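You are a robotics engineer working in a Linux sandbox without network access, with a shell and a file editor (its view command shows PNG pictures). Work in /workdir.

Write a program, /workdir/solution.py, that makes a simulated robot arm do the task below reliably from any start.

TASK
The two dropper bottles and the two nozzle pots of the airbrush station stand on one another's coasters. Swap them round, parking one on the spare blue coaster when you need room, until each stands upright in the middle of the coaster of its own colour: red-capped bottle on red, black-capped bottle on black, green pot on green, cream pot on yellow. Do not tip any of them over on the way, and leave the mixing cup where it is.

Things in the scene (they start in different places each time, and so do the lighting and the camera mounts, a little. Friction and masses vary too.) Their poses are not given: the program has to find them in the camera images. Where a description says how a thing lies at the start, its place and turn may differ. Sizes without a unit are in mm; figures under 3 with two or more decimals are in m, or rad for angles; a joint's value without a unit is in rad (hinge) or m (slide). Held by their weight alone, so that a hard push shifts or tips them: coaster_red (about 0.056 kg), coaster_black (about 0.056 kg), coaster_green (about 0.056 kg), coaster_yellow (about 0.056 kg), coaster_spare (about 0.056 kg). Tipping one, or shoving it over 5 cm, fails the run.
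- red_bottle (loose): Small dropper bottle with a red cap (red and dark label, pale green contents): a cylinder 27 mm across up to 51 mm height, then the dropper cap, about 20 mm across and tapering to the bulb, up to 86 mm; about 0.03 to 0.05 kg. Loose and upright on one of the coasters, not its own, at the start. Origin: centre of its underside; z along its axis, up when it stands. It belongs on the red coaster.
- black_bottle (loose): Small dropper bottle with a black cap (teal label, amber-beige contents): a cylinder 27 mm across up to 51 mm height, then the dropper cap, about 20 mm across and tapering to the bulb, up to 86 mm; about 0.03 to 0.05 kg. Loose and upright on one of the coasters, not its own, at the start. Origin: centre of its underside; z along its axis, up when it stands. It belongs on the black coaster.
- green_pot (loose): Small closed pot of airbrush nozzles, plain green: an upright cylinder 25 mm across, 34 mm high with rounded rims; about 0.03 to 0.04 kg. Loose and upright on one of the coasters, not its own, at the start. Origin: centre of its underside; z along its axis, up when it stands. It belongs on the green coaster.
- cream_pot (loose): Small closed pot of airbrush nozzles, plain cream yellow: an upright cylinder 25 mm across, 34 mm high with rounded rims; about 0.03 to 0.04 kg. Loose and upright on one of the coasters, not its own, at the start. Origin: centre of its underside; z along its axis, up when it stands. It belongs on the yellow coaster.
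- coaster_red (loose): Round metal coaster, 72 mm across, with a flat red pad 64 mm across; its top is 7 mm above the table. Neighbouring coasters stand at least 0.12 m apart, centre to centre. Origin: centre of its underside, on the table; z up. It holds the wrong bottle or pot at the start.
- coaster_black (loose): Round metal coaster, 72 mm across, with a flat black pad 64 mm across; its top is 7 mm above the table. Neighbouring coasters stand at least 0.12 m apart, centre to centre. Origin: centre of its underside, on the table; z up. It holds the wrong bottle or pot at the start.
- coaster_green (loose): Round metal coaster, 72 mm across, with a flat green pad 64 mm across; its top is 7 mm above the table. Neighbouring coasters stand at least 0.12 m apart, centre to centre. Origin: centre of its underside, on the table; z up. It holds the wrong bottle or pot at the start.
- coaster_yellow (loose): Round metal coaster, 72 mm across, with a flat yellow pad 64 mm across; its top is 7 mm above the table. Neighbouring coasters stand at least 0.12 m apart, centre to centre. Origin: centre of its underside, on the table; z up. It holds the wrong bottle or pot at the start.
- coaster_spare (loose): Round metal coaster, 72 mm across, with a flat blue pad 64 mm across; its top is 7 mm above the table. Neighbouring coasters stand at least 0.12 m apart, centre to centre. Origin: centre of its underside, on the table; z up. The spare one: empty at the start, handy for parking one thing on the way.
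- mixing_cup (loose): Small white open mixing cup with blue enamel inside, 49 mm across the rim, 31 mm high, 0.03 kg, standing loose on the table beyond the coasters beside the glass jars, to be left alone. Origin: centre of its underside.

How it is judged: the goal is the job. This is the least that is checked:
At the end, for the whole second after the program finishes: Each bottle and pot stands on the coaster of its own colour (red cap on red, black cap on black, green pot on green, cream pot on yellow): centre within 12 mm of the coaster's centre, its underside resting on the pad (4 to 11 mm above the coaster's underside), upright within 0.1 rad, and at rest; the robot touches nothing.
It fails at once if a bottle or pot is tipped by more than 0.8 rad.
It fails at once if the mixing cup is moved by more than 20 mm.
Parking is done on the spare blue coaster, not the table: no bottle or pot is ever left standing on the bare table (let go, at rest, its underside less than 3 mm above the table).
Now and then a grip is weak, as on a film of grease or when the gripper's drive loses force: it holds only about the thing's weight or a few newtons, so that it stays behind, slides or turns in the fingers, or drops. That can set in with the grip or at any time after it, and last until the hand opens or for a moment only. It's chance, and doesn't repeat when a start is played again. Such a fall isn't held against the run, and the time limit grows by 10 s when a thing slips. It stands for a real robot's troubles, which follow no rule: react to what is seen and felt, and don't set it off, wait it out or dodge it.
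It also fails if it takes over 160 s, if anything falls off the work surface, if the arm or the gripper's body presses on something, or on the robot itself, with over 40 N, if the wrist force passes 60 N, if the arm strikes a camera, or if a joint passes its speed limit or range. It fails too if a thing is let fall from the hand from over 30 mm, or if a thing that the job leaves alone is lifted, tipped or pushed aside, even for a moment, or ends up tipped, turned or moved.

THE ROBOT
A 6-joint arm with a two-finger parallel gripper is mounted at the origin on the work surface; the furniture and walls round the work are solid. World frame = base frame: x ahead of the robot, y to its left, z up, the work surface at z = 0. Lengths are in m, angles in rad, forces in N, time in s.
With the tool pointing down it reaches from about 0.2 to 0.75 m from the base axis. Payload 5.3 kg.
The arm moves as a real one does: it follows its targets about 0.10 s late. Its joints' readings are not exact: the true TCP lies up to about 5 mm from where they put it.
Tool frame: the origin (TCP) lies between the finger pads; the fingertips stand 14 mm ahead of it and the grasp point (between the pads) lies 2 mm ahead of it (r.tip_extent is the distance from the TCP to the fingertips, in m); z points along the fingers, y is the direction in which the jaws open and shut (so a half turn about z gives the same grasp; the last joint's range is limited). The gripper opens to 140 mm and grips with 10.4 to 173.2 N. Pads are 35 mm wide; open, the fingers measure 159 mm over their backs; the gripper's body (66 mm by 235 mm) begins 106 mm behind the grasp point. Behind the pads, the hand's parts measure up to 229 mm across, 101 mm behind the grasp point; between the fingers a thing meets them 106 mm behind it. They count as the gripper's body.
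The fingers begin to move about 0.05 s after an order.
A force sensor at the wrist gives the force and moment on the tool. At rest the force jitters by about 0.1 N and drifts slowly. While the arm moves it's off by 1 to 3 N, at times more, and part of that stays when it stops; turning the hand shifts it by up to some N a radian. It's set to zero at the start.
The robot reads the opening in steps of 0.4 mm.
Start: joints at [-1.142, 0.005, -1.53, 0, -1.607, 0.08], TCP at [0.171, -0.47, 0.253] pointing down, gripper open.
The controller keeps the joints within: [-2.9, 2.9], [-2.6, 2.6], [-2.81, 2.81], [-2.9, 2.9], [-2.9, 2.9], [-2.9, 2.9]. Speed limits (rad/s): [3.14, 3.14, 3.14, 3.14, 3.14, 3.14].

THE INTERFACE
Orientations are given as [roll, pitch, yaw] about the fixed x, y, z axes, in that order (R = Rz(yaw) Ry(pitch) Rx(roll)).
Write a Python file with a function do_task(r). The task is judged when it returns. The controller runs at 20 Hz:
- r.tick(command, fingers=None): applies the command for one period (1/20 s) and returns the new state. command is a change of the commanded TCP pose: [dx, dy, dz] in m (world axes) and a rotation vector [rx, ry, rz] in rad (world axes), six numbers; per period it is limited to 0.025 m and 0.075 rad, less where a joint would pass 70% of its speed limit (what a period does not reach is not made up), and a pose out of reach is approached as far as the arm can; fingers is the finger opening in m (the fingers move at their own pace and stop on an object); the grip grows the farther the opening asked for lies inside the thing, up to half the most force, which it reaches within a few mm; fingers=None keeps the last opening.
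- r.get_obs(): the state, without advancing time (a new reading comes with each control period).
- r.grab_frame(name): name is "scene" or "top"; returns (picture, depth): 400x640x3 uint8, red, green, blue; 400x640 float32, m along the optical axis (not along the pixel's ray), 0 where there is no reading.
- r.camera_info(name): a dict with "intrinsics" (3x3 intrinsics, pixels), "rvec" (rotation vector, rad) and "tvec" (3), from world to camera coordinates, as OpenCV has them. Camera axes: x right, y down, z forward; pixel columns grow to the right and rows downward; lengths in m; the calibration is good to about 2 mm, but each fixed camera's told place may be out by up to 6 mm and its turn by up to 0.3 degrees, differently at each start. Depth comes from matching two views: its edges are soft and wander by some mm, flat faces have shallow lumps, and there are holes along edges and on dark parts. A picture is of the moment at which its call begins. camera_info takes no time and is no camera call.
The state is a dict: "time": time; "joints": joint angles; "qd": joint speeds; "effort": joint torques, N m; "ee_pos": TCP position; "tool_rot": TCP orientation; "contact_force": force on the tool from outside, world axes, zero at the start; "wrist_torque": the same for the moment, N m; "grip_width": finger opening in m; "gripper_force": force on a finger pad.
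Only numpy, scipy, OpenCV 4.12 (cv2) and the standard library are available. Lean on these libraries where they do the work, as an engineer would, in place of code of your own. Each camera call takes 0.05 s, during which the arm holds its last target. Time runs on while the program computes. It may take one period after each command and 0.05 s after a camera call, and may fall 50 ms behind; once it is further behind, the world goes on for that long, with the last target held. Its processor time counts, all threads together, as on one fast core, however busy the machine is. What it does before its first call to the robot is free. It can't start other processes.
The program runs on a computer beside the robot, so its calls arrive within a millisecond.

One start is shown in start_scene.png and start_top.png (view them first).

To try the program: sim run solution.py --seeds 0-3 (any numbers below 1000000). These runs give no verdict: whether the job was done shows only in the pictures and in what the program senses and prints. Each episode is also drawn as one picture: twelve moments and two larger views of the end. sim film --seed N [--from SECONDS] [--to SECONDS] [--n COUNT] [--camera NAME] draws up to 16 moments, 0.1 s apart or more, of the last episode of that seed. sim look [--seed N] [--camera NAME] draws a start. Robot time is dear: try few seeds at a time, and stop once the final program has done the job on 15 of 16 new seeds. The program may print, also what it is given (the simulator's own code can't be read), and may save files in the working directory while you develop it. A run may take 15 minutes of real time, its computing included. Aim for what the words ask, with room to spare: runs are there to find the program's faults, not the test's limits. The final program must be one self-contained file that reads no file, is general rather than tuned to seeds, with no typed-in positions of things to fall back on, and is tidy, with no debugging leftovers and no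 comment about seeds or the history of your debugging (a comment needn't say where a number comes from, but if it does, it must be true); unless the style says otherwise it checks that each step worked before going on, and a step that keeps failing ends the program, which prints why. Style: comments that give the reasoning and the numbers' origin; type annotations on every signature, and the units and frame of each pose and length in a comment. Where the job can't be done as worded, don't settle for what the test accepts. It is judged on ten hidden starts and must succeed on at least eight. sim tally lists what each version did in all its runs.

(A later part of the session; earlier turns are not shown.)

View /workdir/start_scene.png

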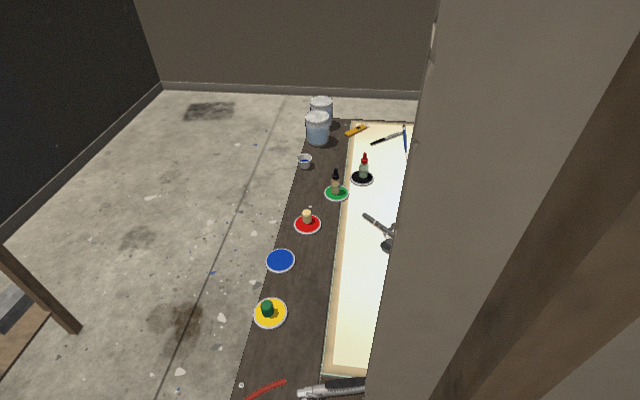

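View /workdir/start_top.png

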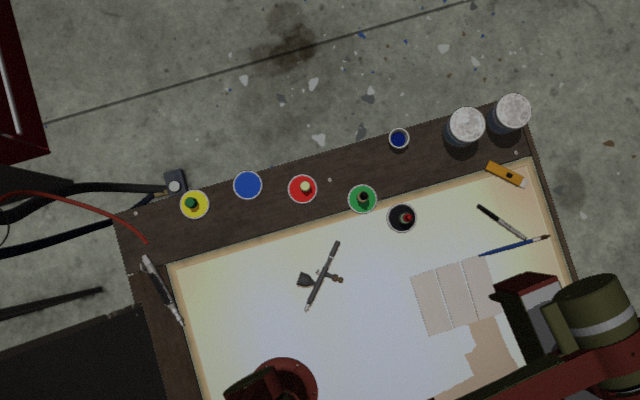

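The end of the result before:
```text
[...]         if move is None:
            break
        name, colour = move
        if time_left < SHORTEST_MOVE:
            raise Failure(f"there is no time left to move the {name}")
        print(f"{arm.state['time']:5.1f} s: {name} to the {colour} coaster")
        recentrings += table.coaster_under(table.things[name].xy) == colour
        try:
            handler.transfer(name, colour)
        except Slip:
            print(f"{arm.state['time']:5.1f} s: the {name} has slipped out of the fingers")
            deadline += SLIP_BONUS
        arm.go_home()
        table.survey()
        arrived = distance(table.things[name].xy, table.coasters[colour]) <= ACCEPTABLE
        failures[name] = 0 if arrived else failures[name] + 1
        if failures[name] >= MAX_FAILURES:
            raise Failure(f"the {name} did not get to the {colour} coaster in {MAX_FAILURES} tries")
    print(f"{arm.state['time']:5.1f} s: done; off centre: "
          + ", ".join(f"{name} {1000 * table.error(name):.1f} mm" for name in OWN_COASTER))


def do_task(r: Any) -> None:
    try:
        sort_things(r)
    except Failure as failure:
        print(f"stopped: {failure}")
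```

```bash
cd /workdir; sim run solution.py --seeds 200-207
```

```text
seed 200: ran (86.95 s, 1.0 s of it while the program computed)
  peaks (forces smoothed over 0.04 s; joint_speed as a share of its limit): {'wrist_N': 10.75, 'joint_speed': 0.41}
  printed:
     11.8 s: black bottle to the blue coaster
     21.9 s: green pot to the green coaster
     38.8 s: cream pot to the yellow coaster
     51.1 s: red bottle to the red coaster
     58.0 s: the grip falters; stopping to see if it holds
     70.3 s: black bottle to the black coaster
     85.3 s: done; off centre: red bottle 0.8 mm, black bottle 0.9 mm, green pot 0.9 mm, cream pot 1.9 mm
seed 201: ran (77.4 s, 1.0 s of it while the program computed)
  peaks (forces smoothed over 0.04 s; joint_speed as a share of its limit): {'wrist_N': 8.9, 'joint_speed': 0.4}
  printed:
     11.4 s: green pot to the blue coaster
     24.3 s: black bottle to the black coaster
     36.9 s: red bottle to the red coaster
     49.8 s: cream pot to the yellow coaster
     62.1 s: green pot to the green coaster
     75.7 s: done; off centre: red bottle 2.0 mm, black bottle 1.2 mm, green pot 1.1 mm, cream pot 0.7 mm
seed 202: ran (89.18 s, 1.13 s of it while the program computed)
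  peaks (forces smoothed over 0.04 s; joint_speed as a share of its limit): {'wrist_N': 14.08, 'joint_speed': 0.32}
  printed:
     11.2 s: black bottle to the blue coaster
     23.4 s: red bottle to the red coaster
     38.1 s: black bottle to the black coaster
     50.0 s: cream pot to the blue coaster
     61.9 s: green pot to the green coaster
     74.0 s: cream pot to the yellow coaster
     87.5 s: done; off centre: red bottle 1.4 mm, black bottle 1.5 mm, green pot 1.0 mm, cream pot 2.0 mm
seed 203: ran (97.55 s, 0.9 s of it while the program computed)
  peaks (forces smoothed over 0.04 s; joint_speed as a share of its limit): {'wrist_N': 8.95, 'joint_speed': 0.35}
  printed:
     10.3 s: green pot to the blue coaster
     21.9 s: black bottle to the black coaster
     36.9 s: green pot to the green coaster
     53.5 s: red bottle to the blue coaster
     67.9 s: cream pot to the yellow coaster
     79.7 s: red bottle to the red coaster
     95.9 s: done; off centre: red bottle 3.2 mm, black bottle 2.2 mm, green pot 1.8 mm, cream pot 1.3 mm
seed 204: ran (74.29 s, 1.09 s of it while the program computed)
  peaks (forces smoothed over 0.04 s; joint_speed as a share of its limit): {'wrist_N': 9.77, 'joint_speed': 0.42}
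  printed:
     11.9 s: black bottle to the blue coaster
     24.2 s: red bottle to the red coaster
     36.8 s: cream pot to the yellow coaster
     49.0 s: green pot to the green coaster
     60.3 s: black bottle to the black coaster
     72.6 s: done; off centre: red bottle 1.5 mm, black bottle 0.7 mm, green pot 0.6 mm, cream pot 1.9 mm
seed 205: ran (84.23 s, 1.03 s of it while the program computed)
  peaks (forces smoothed over 0.04 s; joint_speed as a share of its limit): {'wrist_N': 8.96, 'joint_speed': 0.43}
  printed:
     12.4 s: green pot to the blue coaster
     24.0 s: black bottle to the black coaster
     36.3 s: red bottle to the red coaster
     44.3 s: the grip falters; stopping to see if it holds
     56.8 s: cream pot to the yellow coaster
     70.6 s: green pot to the green coaster
     82.6 s: done; off centre: red bottle 1.5 mm, black bottle 1.4 mm, green pot 1.5 mm, cream pot 2.7 mm
seed 206: ran (95.9 s, 1.0 s of it while the program computed)
  peaks (forces smoothed over 0.04 s; joint_speed as a share of its limit): {'wrist_N': 11.06, 'joint_speed': 0.38}
  printed:
     10.6 s: green pot to the blue coaster
     25.6 s: black bottle to the black coaster
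     38.3 s: green pot to the green coaster
     51.8 s: red bottle to the blue coaster
     65.8 s: cream pot to the yellow coaster
     78.3 s: red bottle to the red coaster
     94.3 s: done; off centre: red bottle 1.3 mm, black bottle 0.2 mm, green pot 2.5 mm, cream pot 1.8 mm
seed 207: ran (90.23 s, 1.23 s of it while the program computed)
  peaks (forces smoothed over 0.04 s; joint_speed as a share of its limit): {'wrist_N': 16.66, 'joint_speed': 0.44}
  printed:
     12.0 s: green pot to the blue coaster
     17.5 s: the grip is weak; gripping again
     19.7 s: the grip is weak; gripping again
     29.1 s: black bottle to the black coaster
     36.9 s: the grip is weak; gripping again
     45.1 s: red bottle to the red coaster
     58.0 s: cream pot to the yellow coaster
     74.2 s: green pot to the green coaster
     88.6 s: done; off centre: red bottle 0.7 mm, black bottle 0.4 mm, green pot 1.0 mm, cream pot 1.1 mm
seed 200 drawn, picture: /workdir/pics/film_58_200.png
seed 201 drawn, picture: /workdir/pics/film_58_201.png
seed 202 drawn, picture: /workdir/pics/film_58_202.png
seed 203 drawn, picture: /workdir/pics/film_58_203.png
seed 204 drawn, picture: /workdir/pics/film_58_204.png
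seed 205 drawn, picture: /workdir/pics/film_58_205.png
seed 206 drawn, picture: /workdir/pics/film_58_206.png
seed 207 drawn, picture: /workdir/pics/film_58_207.png
8 run
```

```bash
cd /workdir; sim run solution.py --seeds 208-215; cat > ends.py <<'E'
import cv2,glob,numpy as np,sys
T=[]
for s in range(int(sys.argv[1]),int(sys.argv[2])+1):
    im=cv2.imread(sorted(glob.glob(f'pics/film_*_{s}.png'))[-1])
    a=cv2.resize(im[800:1000,90:510],None,fx=1.7,fy=1.7,interpolation=cv2.INTER_CUBIC);b=cv2.resize(im[790:1100,820:1030],(230,340),interpolation=cv2.INTER_CUBIC)
    cv2.putText(a,str(s),(5,20),0,.7,(255,255,255),2);T.append(np.hstack([a,b]))
cv2.imwrite(sys.argv[3],np.vstack([np.hstack(T[i:i+2]) for i in range(0,len(T),2)]))
E
python3 ends.py 200 207 o.png; python3 ends.py 208 215 s.png
```

View /workdir/o.png

View /workdir/s.png

```text
seed 208: ran (99.58 s, 1.18 s of it while the program computed)
  peaks (forces smoothed over 0.04 s; joint_speed as a share of its limit): {'wrist_N': 10.61, 'joint_speed': 0.34}
  printed:
     11.3 s: green pot to the blue coaster
     22.0 s: black bottle to the black coaster
     37.0 s: green pot to the green coaster
     50.2 s: cream pot to the blue coaster
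     57.0 s: the grip is weak; gripping again
     66.1 s: red bottle to the red coaster
     81.5 s: cream pot to the yellow coaster
     86.7 s: the grip is weak; gripping again
     88.0 s: the grip is weak; gripping again
     97.9 s: done; off centre: red bottle 0.6 mm, black bottle 0.2 mm, green pot 2.1 mm, cream pot 3.0 mm
seed 209: ran (75.73 s, 0.93 s of it while the program computed)
  peaks (forces smoothed over 0.04 s; joint_speed as a share of its limit): {'wrist_N': 10.01, 'joint_speed': 0.52}
  printed:
     10.2 s: black bottle to the blue coaster
     26.9 s: red bottle to the red coaster
     38.2 s: cream pot to the yellow coaster
     50.1 s: green pot to the green coaster
     61.9 s: black bottle to the black coaster
     74.0 s: done; off centre: red bottle 1.3 mm, black bottle 1.5 mm, green pot 1.0 mm, cream pot 0.9 mm
seed 210: ran (74.08 s, 0.97 s of it while the program computed)
  peaks (forces smoothed over 0.04 s; joint_speed as a share of its limit): {'wrist_N': 8.72, 'joint_speed': 0.44}
  printed:
     11.3 s: red bottle to the blue coaster
     22.4 s: black bottle to the black coaster
     35.8 s: green pot to the green coaster
     47.9 s: cream pot to the yellow coaster
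     58.4 s: red bottle to the red coaster
     72.4 s: done; off centre: red bottle 2.0 mm, black bottle 2.9 mm, green pot 0.2 mm, cream pot 2.2 mm
seed 211: ran (85.95 s, 1.2 s of it while the program computed)
  peaks (forces smoothed over 0.04 s; joint_speed as a share of its limit): {'wrist_N': 10.28, 'joint_speed': 0.46}
  printed:
     11.0 s: cream pot to the blue coaster
     14.1 s: the grip is weak; gripping again
     21.8 s: red bottle to the red coaster
     31.7 s: cream pot to the yellow coaster
     44.6 s: black bottle to the blue coaster
     57.1 s: green pot to the green coaster
     69.9 s: black bottle to the black coaster
     84.3 s: done; off centre: red bottle 1.0 mm, black bottle 1.6 mm, green pot 0.3 mm, cream pot 2.0 mm
seed 212: ran (92.58 s, 1.18 s of it while the program computed)
  peaks (forces smoothed over 0.04 s; joint_speed as a share of its limit): {'wrist_N': 15.06, 'joint_speed': 0.49}
  printed:
     11.9 s: black bottle to the blue coaster
     20.9 s: green pot to the green coaster
     36.5 s: black bottle to the black coaster
     49.5 s: cream pot to the blue coaster
     61.0 s: red bottle to the red coaster
     75.5 s: cream pot to the yellow coaster
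     90.9 s: done; off centre: red bottle 1.1 mm, black bottle 0.2 mm, green pot 2.2 mm, cream pot 1.4 mm
seed 213: ran (98.46 s, 1.46 s of it while the program computed)
  peaks (forces smoothed over 0.04 s; joint_speed as a share of its limit): {'wrist_N': 7.04, 'joint_speed': 0.3}
  printed:
     12.7 s: red bottle to the blue coaster
     22.7 s: black bottle to the black coaster
     34.8 s: red bottle to the red coaster
     52.4 s: cream pot to the blue coaster
     64.5 s: green pot to the green coaster
     78.0 s: cream pot to the yellow coaster
     96.7 s: done; off centre: red bottle 2.4 mm, black bottle 1.3 mm, green pot 1.0 mm, cream pot 1.9 mm
seed 214: ran (79.45 s, 1.1 s of it while the program computed)
  peaks (forces smoothed over 0.04 s; joint_speed as a share of its limit): {'wrist_N': 10.28, 'joint_speed': 0.47}
  printed:
     11.7 s: cream pot to the blue coaster
     23.6 s: red bottle to the red coaster
     34.8 s: black bottle to the black coaster
     47.7 s: green pot to the green coaster
     64.3 s: cream pot to the yellow coaster
     77.8 s: done; off centre: red bottle 0.6 mm, black bottle 1.3 mm, green pot 0.3 mm, cream pot 1.7 mm
seed 215: ran (75.0 s, 1.05 s of it while the program computed)
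  peaks (forces smoothed over 0.04 s; joint_speed as a share of its limit): {'wrist_N': 10.41, 'joint_speed': 0.42}
  printed:
     11.3 s: cream pot to the blue coaster
     23.1 s: red bottle to the red coaster
     33.9 s: black bottle to the black coaster
     46.2 s: green pot to the green coaster
     60.8 s: cream pot to the yellow coaster
     73.3 s: done; off centre: red bottle 1.0 mm, black bottle 1.2 mm, green pot 2.9 mm, cream pot 2.3 mm
seed 208 drawn, picture: /workdir/pics/film_66_208.png
seed 209 drawn, picture: /workdir/pics/film_66_209.png
seed 210 drawn, picture: /workdir/pics/film_66_210.png
seed 211 drawn, picture: /workdir/pics/film_66_211.png
seed 212 drawn, picture: /workdir/pics/film_66_212.png
seed 213 drawn, picture: /workdir/pics/film_66_213.png
seed 214 drawn, picture: /workdir/pics/film_66_214.png
seed 215 drawn, picture: /workdir/pics/film_66_215.png
8 run
```

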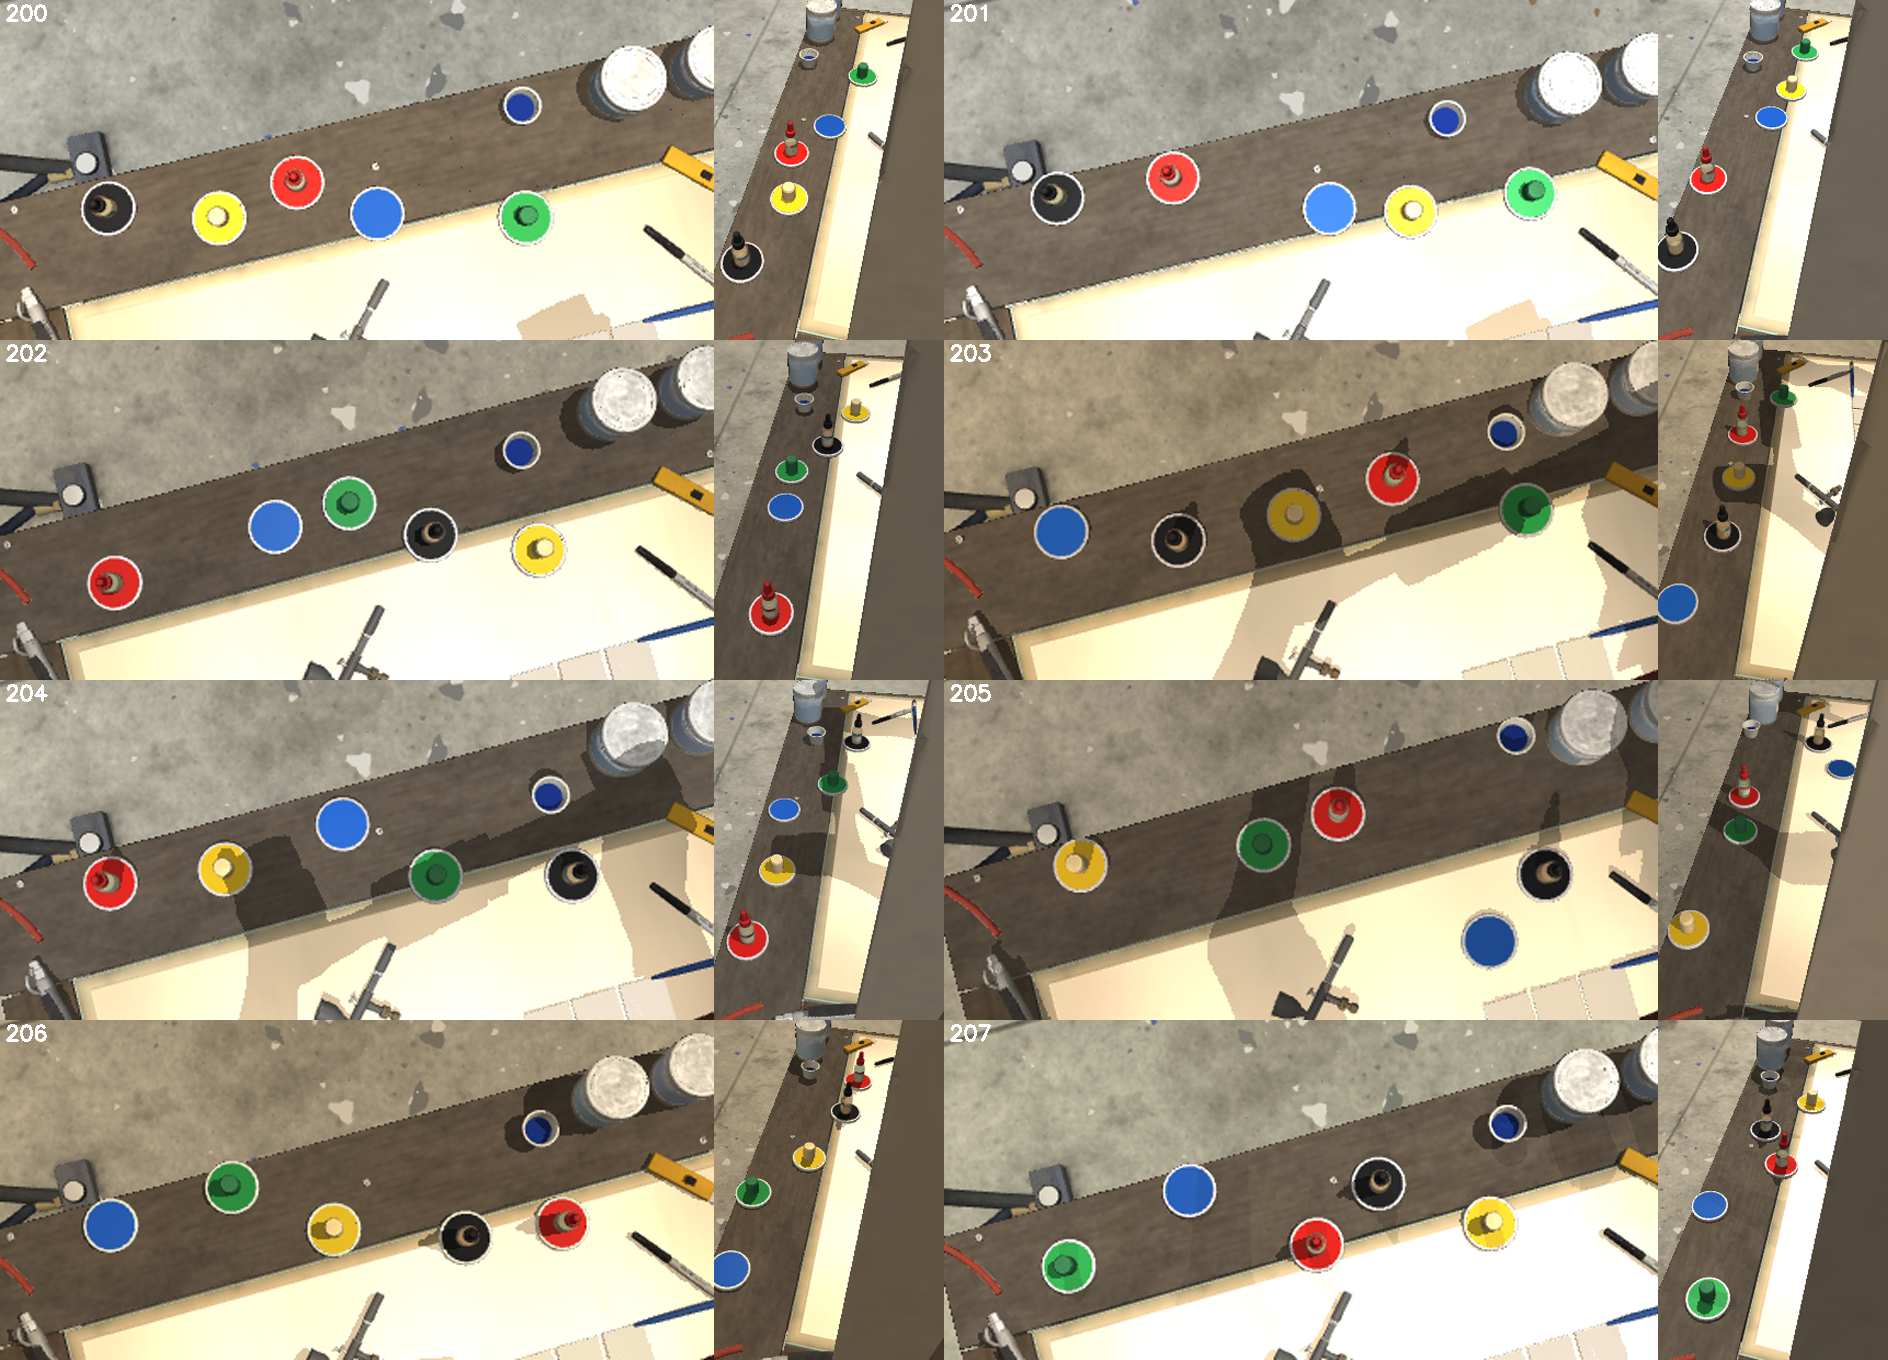

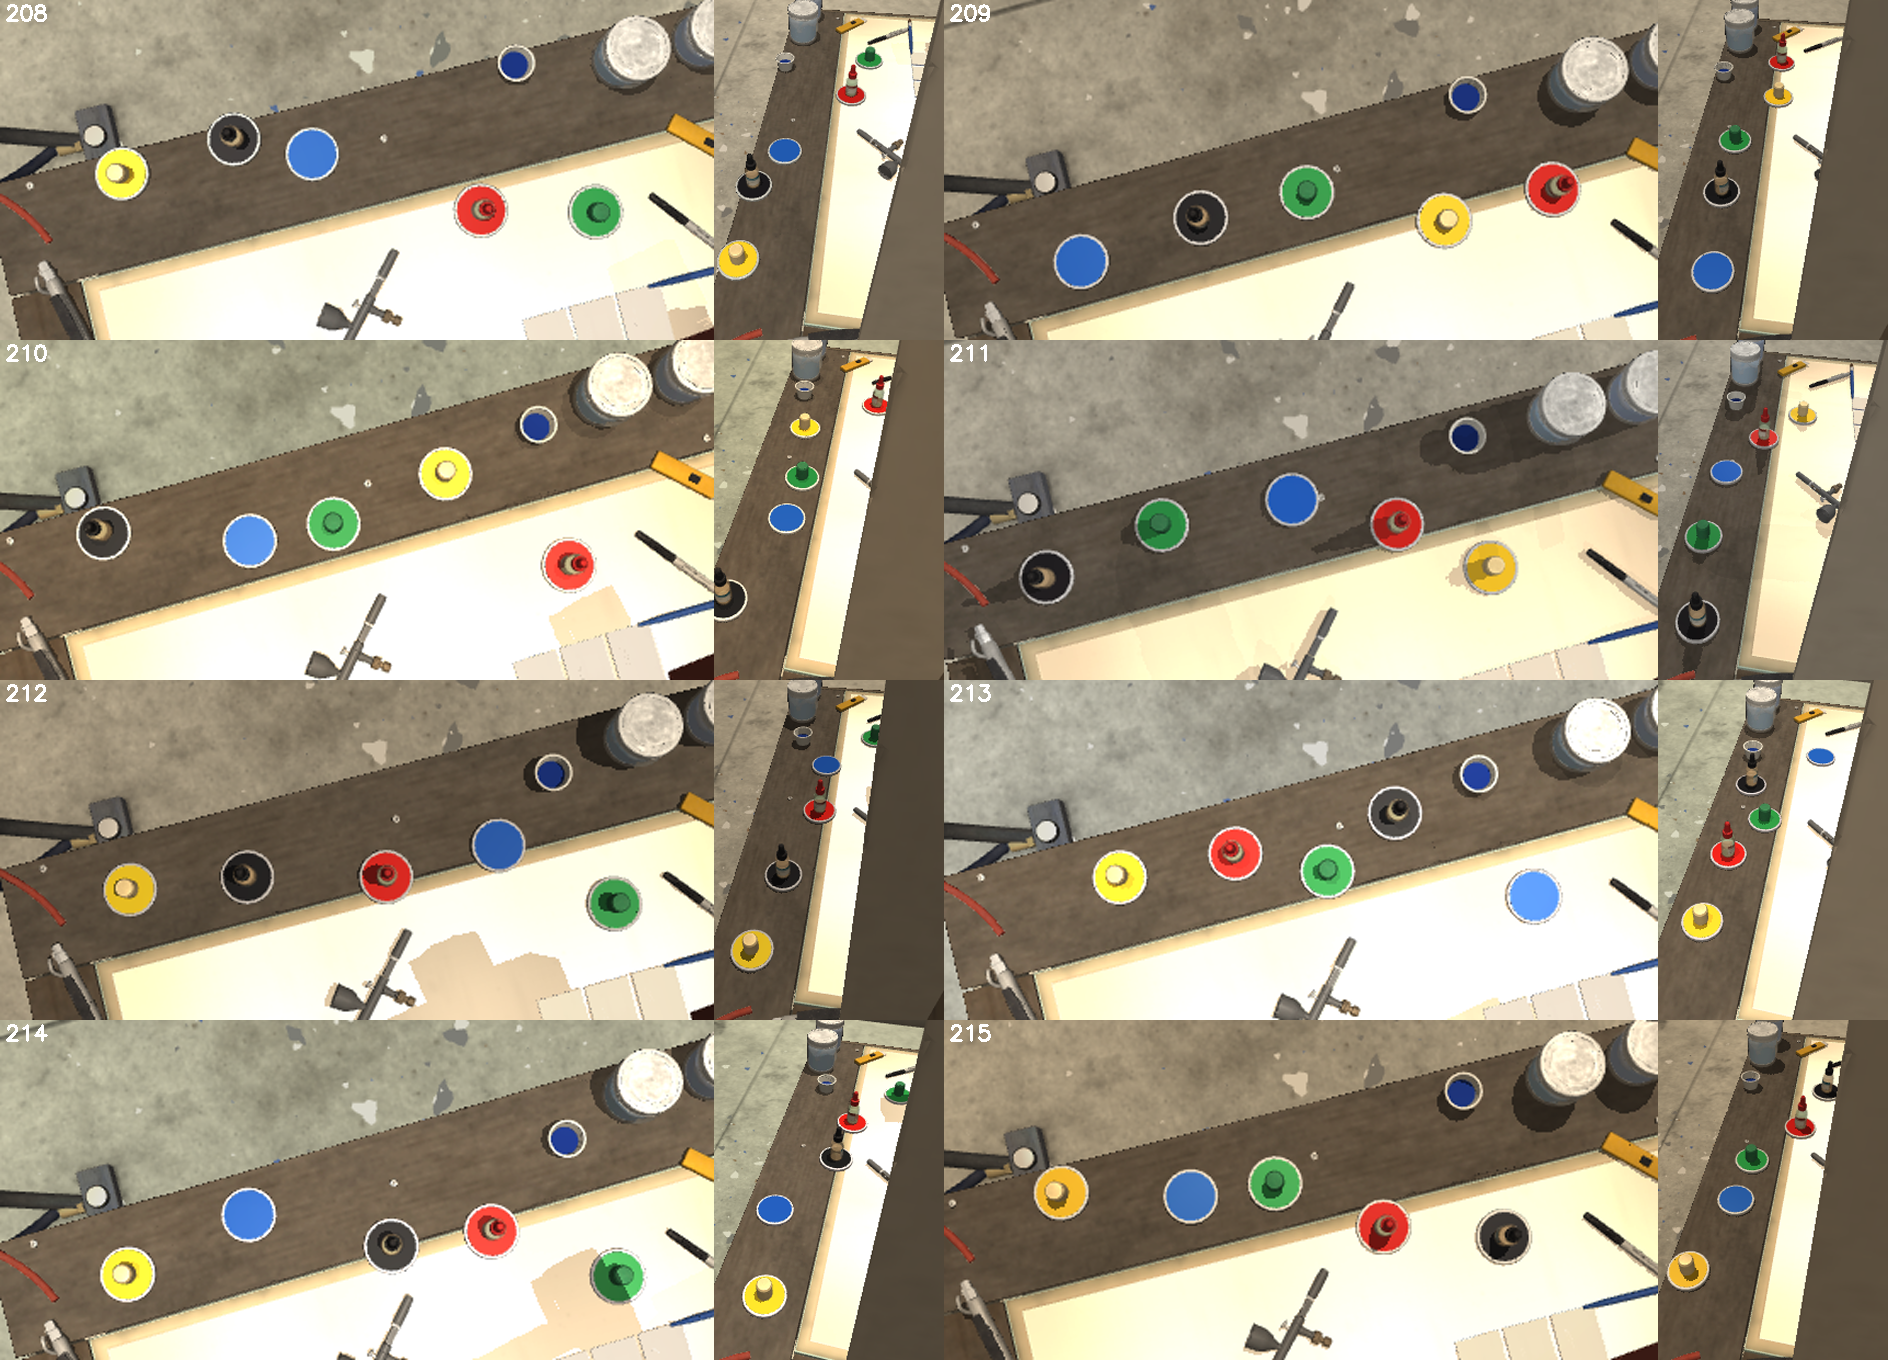

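```bash
cd /workdir; sim tally; python3 - <<'E'
import cv2,glob,numpy as np,ast,re
T=[]
for s in range(200,216):
    im=cv2.imread(sorted(glob.glob(f'pics/film_*_{s}.png'))[-1])
    a,b=im[0:225,0:300],im[450:675,900:1200]
    c=lambda x:cv2.resize(x[45:215,105:215],None,fx=2,fy=2,interpolation=cv2.INTER_CUBIC)
    t=np.hstack([c(a),c(np.clip(cv2.absdiff(a,b).astype(int)*3,0,255).astype(np.uint8))]);cv2.putText(t,str(s),(3,18),0,.6,(255,255,255),2);T.append(t)
cv2.imwrite('o.png',np.vstack([np.hstack(T[i:i+4]) for i in range(0,16,4)]))
src=open('solution.py').read()
print('unannotated:',[f.name for f in ast.walk(ast.parse(src)) if isinstance(f,ast.FunctionDef) and (f.returns is None or any(a.annotation is None and a.arg!='self' for a in f.args.args))])
print('leftovers:',re.findall(r'(?i)debug|seed|pickle|open\(',src))
E
ls -l --time-style=full-iso solution.py pics/film_58_200.png; sed -n 290,492p solution.py
```

View /workdir/o.png

```text
version 1, cap.py: 6 runs, on seeds 0-5; peak wrist force 0 N, highest fall 0 mm, largest shift of a thing to be left alone 0 mm
version 2, e1.py: 1 runs, on seeds 1; peak wrist force 3 N, highest fall 0 mm, largest shift of a thing to be left alone 0 mm
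version 3, dbg.py: 1 runs, on seeds 1; peak wrist force 8 N, highest fall 0 mm, largest shift of a thing to be left alone 0 mm
version 4, dbg.py: 2 runs, on seeds 1-2; peak wrist force 12 N, highest fall 0 mm, largest shift of a thing to be left alone 0 mm
version 5, dbg.py: 4 runs, on seeds 2-5; peak wrist force 13 N, highest fall 0 mm, largest shift of a thing to be left alone 0 mm
version 6, dbg.py: 4 runs, on seeds 6-9; peak wrist force 12 N, highest fall 15 mm, largest shift of a thing to be left alone 0 mm
version 7, dbg.py: 4 runs, on seeds 6-9; peak wrist force 20 N, highest fall 21 mm, largest shift of a thing to be left alone 0 mm
version 8, dbg.py: 4 runs, on seeds 7-10; peak wrist force 10 N, highest fall 0 mm, largest shift of a thing to be left alone 0 mm
version 9, cap.py: 24 runs, on seeds 100-123; peak wrist force 0 N, highest fall 0 mm, largest shift of a thing to be left alone 0 mm
version 10, solution.py as it stands: 16 runs, on seeds 200-215; peak wrist force 17 N, highest fall 0 mm, largest shift of a thing to be left alone 0 mm
unannotated: []
leftovers: []
-rw-r--r-- 1 agent agent 863279 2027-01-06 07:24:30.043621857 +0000 pics/film_58_200.png
-rw-r--r-- 1 agent agent  40201 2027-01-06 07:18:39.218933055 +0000 solution.py

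    return optimize.least_squares(misfit, points[:, :2].mean(0), loss="cauchy", f_scale=0.002).x


class Table:
    """What the cameras know of the table. The arm must be out of their way when they look."""

    RAISED = 0.018   # m: well above pads and depth noise, below even a pot on its side

    def __init__(self, robot: Any) -> None:
        self.top, self.scene = Camera(robot, "top"), Camera(robot, "scene")
        for camera in (self.top, self.scene):
            camera.look(3)
            camera.level()
        self.coasters: dict[str, Array] = {}   # centres, m, map frame
        self.things: dict[str, Thing] = {}
        retried(self._look_for_coasters)
        centres = np.array(list(self.coasters.values()))
        align(self.scene, centres)

        # At the start all the things are on coasters; whatever else stands out is scenery.
        heights = height_map(self.top.cloud())
        elsewhere = distance(GRID[:, :, None], centres).min(-1) > COASTER_RADIUS + CELL
        surface = ndimage.binary_closing(np.isfinite(heights), iterations=3)
        # The three gaps: m from each GRID cell to the table's edge, to any scenery, to tall scenery.
        self.edge_gap = gap_to(~ndimage.binary_fill_holes(surface))
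        clutter = self._without_specks(elsewhere & (heights > 0.006))
        self.clutter_gap = gap_to(clutter)
        # Soft depth edges make thin walls, such as the cup's, look low; so what adjoins a tall part is tall too.
        tall = self._without_specks(clutter & (heights > self.RAISED))
        self.tall_gap = gap_to(ndimage.binary_dilation(tall, iterations=4, mask=clutter))

    @staticmethod
    def _without_specks(mask: Array) -> Array:
        """The mask less its patches of under four cells, which are stray depth readings."""
        labels = ndimage.label(mask, np.ones((3, 3)))[0]
        return mask & (np.bincount(labels.ravel())[labels] >= 4)

    def survey(self) -> None:
        """Find the coasters and the four things anew."""
        retried(self._survey_once)

    def _look_for_coasters(self) -> None:
        self.top.look(3)
        self.coasters = find_coasters(self.top)

    def _survey_once(self) -> None:
        self._look_for_coasters()
        self.scene.look(2)
        # Of two like things, the redder is the red bottle or the cream pot.
        found = sorted(self._standing_things(), key=lambda thing: (thing.colour[0] + 20) / (thing.colour[1] + 20))
        bottles, pots = ([thing for thing in found if thing.shape is shape] for shape in (BOTTLE, POT))
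        if len(bottles) != 2 or len(pots) != 2:
            raise Failure(f"{len(bottles)} bottle(s) and {len(pots)} pot(s) are seen standing, not two of each")
        self.things = dict(zip(("black bottle", "red bottle", "green pot", "cream pot"), bottles + pots))

    def _standing_things(self) -> list[Thing]:
        """Everything of a bottle's or a pot's height that is not scenery."""
        clouds = [camera.cloud() for camera in (self.top, self.scene)]
        raised = (height_map(clouds[0]) > self.RAISED) & (self.tall_gap > 2 * CELL) & (self.edge_gap > CELL)
        labels, count = ndimage.label(raised, np.ones((3, 3)))
        clouds = [cloud[(cloud[:, 2] > self.RAISED + 0.004) & (cloud[:, 2] < 0.11)] for cloud in clouds]
        things = []
        for label in range(1, count + 1):
            patch = GRID[labels == label]
            middle = patch.mean(0)
            above, aside = (cloud[distance(cloud[:, :2], middle) < 0.025] for cloud in clouds)
            if len(patch) < 10 or len(above) < 30:   # a pot covers some 20 cells and 90 pixels
                continue
            base = PAD_TOP if self.coaster_under(middle) else 0.0
            height = np.percentile(above[:, 2], 90) - base
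            if height < 0.029:   # on its side a thing is only 25 or 27 mm high
                continue
            shape = POT if height < 0.046 else BOTTLE
            xy = fit_axis(above, shape, base)
            if len(aside) >= 30 and not self.scene.hidden(xy, base + height / 2):
                # Each camera's depth edges wander in their own way, so the two fits are averaged.
                xy = (xy + fit_axis(aside, shape, base)) / 2
            colour = self.top.colour(xy, base + shape.outline[-1, 1] * 0.85, 0.003)
            things.append(Thing(shape, xy, base, colour))
        return things

    def coaster_under(self, xy: Array) -> str | None:
        """Colour of the coaster at xy (m, map frame), if there is one."""
        return next((colour for colour, centre in self.coasters.items()
                     if distance(xy, centre) < COASTER_RADIUS), None)

    def is_free(self, colour: str, mover: str) -> bool:
        """Whether no thing but the mover stands on or right beside that coaster."""
        return all(distance(thing.xy, self.coasters[colour]) > COASTER_RADIUS + 0.015
                   for name, thing in self.things.items() if name != mover)

    def error(self, name: str) -> float:
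        """Distance (m) of a thing from the middle of its own coaster."""
        return float(distance(self.things[name].xy, self.coasters[OWN_COASTER[name]]))

    def obstacle_gap(self, mover: str) -> Array:
        """Distance (m) from each GRID cell to whatever the fingers or the mover could hit."""
        return np.min([self.tall_gap] + [distance(GRID, thing.xy) - thing.shape.diameter / 2
                                         for name, thing in self.things.items() if name != mover], axis=0)


def find_fingers(scene: Camera, tcp: Array) -> Array | None:
    """Where (x, y; m, map frame) the shut fingers are, if seen; tcp in m, arm frame.

    Their narrow side must face the camera: its depth gives the range, its middle the bearing.
    """
    scene.look(2)
    toward = (scene.centre[:2] - tcp[:2]) / distance(scene.centre[:2], tcp[:2])
    axes = np.array([toward, [-toward[1], toward[0]]])
    points = scene.cloud() - tcp
    points = points[(points[:, 2] > 0.0) & (points[:, 2] < 0.04)]   # the pads' level
    points = points[:, :2] @ axes.T
    points = points[(np.abs(points) < 0.045).all(1)]
    if len(points) < 25 or scene.hidden(tcp[:2], tcp[2]):
        return None
    # Soft depth edges trail away from the camera, so the side itself is the nearer points.
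    side = points[np.abs(points[:, 0] - np.percentile(points[:, 0], 70)) < 0.004]
    return tcp[:2] + np.array([np.median(side[:, 0]) - FINGER_HALF_WIDTH, side[:, 1].mean()]) @ axes


# ---------------------------------------------------------------------------- planning

def next_move(table: Table, tolerance: float) -> tuple[str, str] | None:
    """The thing to move and the coaster to put it on; None if all are home within the tolerance (m)."""
    places = {name: table.coaster_under(thing.xy) for name, thing in table.things.items()}
    for name, place in places.items():
        if place is None:   # it has dropped; it comes off the table before anything else
            for colour in (OWN_COASTER[name], SPARE, *table.coasters):
                if table.is_free(colour, name):
                    return name, colour
    misplaced = [name for name, place in places.items() if place != OWN_COASTER[name]]
    if not misplaced:
        name = max(places, key=table.error)
        return (name, OWN_COASTER[name]) if table.error(name) > tolerance else None
    for name in misplaced:
        if table.is_free(OWN_COASTER[name], name):
            return name, OWN_COASTER[name]
    # All that are left block one another: park the one for which that is the least detour.
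    spare = table.coasters[SPARE]
    name = min(misplaced, key=lambda name: distance(table.things[name].xy, spare)
               + distance(spare, table.coasters[OWN_COASTER[name]]) - table.error(name))
    if not table.is_free(SPARE, name):
        raise Failure("the spare coaster is needed but is not free")
    return name, SPARE


def plan_route(table: Table, name: str, colour: str) -> Array:
    """A low way (n, 2; m, map frame) to a coaster: round obstacles, over ground fit to land on."""
    start, goal = table.things[name].xy, table.coasters[colour]
    if distance(start, goal) < COASTER_RADIUS:
        return np.array([start, goal])
    room = table.obstacle_gap(name) - HAND_RADIUS
    others = [centre for centre in table.coasters.values()
              if min(distance(centre, start), distance(centre, goal)) > COASTER_RADIUS]
    rim_gap = distance(GRID[:, :, None], np.array(others)).min(-1) - COASTER_RADIUS
    # The arm keeps within the fan of bearings that the coasters span, where it has to work
    # anyway: farther round, its wrist would come near the board on its left.
    fan = [np.arctan2(y, x) for x, y in (start, *table.coasters.values())]
    bearing = np.arctan2(GRID[..., 1], GRID[..., 0])
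    outside = (bearing < min(fan) - 0.02) | (bearing > max(fan) + 0.02) | (np.linalg.norm(GRID, axis=-1) < MIN_RADIUS)
    cost = (1 + np.interp(room, [0, 0.012, 0.025], [500, 20, 0])
            + np.interp(table.clutter_gap - HAND_RADIUS, [0, 0.010], [15, 0])
            + np.interp(rim_gap, [0.012, 0.025], [4, 0])
            + np.interp(table.edge_gap, [0.015, 0.035, 0.07], [100, 5, 0]) + 100 * outside).ravel()

    nodes = np.arange(cost.size).reshape(GRID.shape[:2])
    inner = nodes[2:-2, 2:-2].ravel()
    steps = [(0, 1), (1, 0), (1, 1), (1, -1), (1, 2), (2, 1), (1, -2), (2, -1)]
    tails = np.tile(inner, len(steps))
    heads = np.concatenate([inner + rows * nodes.shape[1] + columns for rows, columns in steps])
    lengths = np.repeat(np.hypot(*np.transpose(steps)), len(inner))
    graph = sparse.csr_matrix((lengths * (cost[tails] + cost[heads]), (tails, heads)), (cost.size, cost.size))
    onward = csgraph.dijkstra(graph, directed=False, indices=nodes[cells(goal)], return_predecessors=True)[1]
    chain = [nodes[cells(start)]]
    while onward[chain[-1]] >= 0:
        chain.append(onward[chain[-1]])
    route = np.vstack([start, GRID.reshape(-1, 2)[chain[1:-1]], goal])

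    # Round the corners; mirroring the route about its ends keeps those in place.
    padded = np.pad(route, ((8, 8), (0, 0)), "reflect", reflect_type="odd")
    route = ndimage.gaussian_filter1d(padded, 2, axis=0)[8:-8]
    if room[cells(route)].min() < 0:
        raise Failure(f"there is no clear way for the {name} to the {colour} coaster")
    return route


def plan_yaws(table: Table, name: str, route: Array) -> tuple[float, float]:
    """The hand's yaw (rad, map frame) at the start and at the end of the route (n, 2; m, map frame).

    The open fingers need room at both ends. Beyond that the jaws should lie along the way where
    it crosses the coasters' rims: they then cage the thing, and even a weak grip keeps it upright.
    """
    gap = np.minimum(table.obstacle_gap(name), table.clutter_gap)
    # Joint 6 is about joint 1 less the yaw, which for these yaws keeps it inside +-2.9.
    yaws = np.arange(-1.8, 1.31, 0.1)
    across, jaws = np.c_[np.cos(yaws), np.sin(yaws)], np.c_[np.sin(yaws), -np.cos(yaws)]   # tool x and y
    back = OPENING / 2 + FINGER_THICKNESS
    corners = np.array([x * across + y * jaws
                        for x in (-FINGER_HALF_WIDTH, 0, FINGER_HALF_WIDTH) for y in (-back, back)])

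    def cost(way: Array) -> Array:
        """Of each yaw at the first point of a way (n, 2; m, map frame)."""
```

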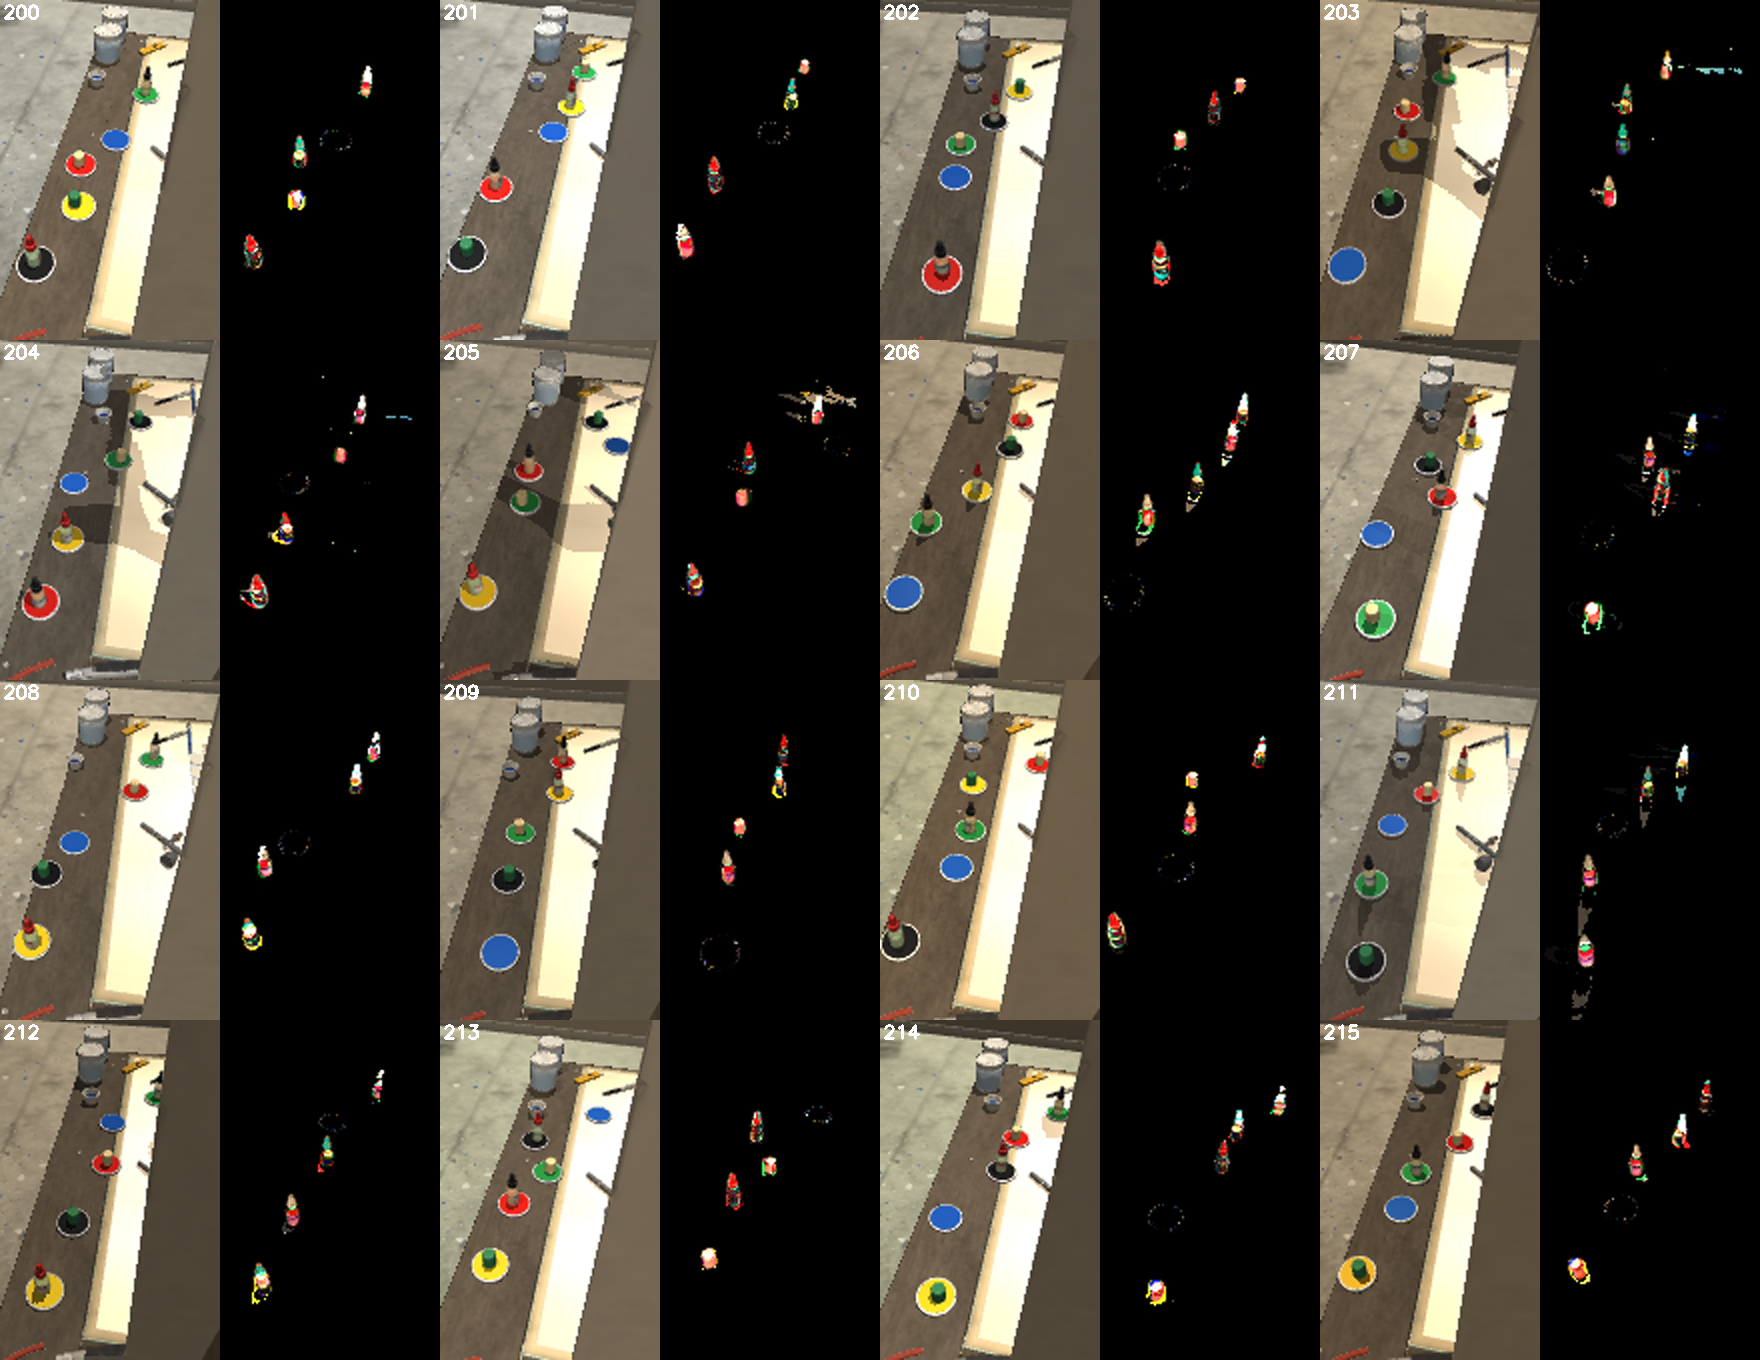

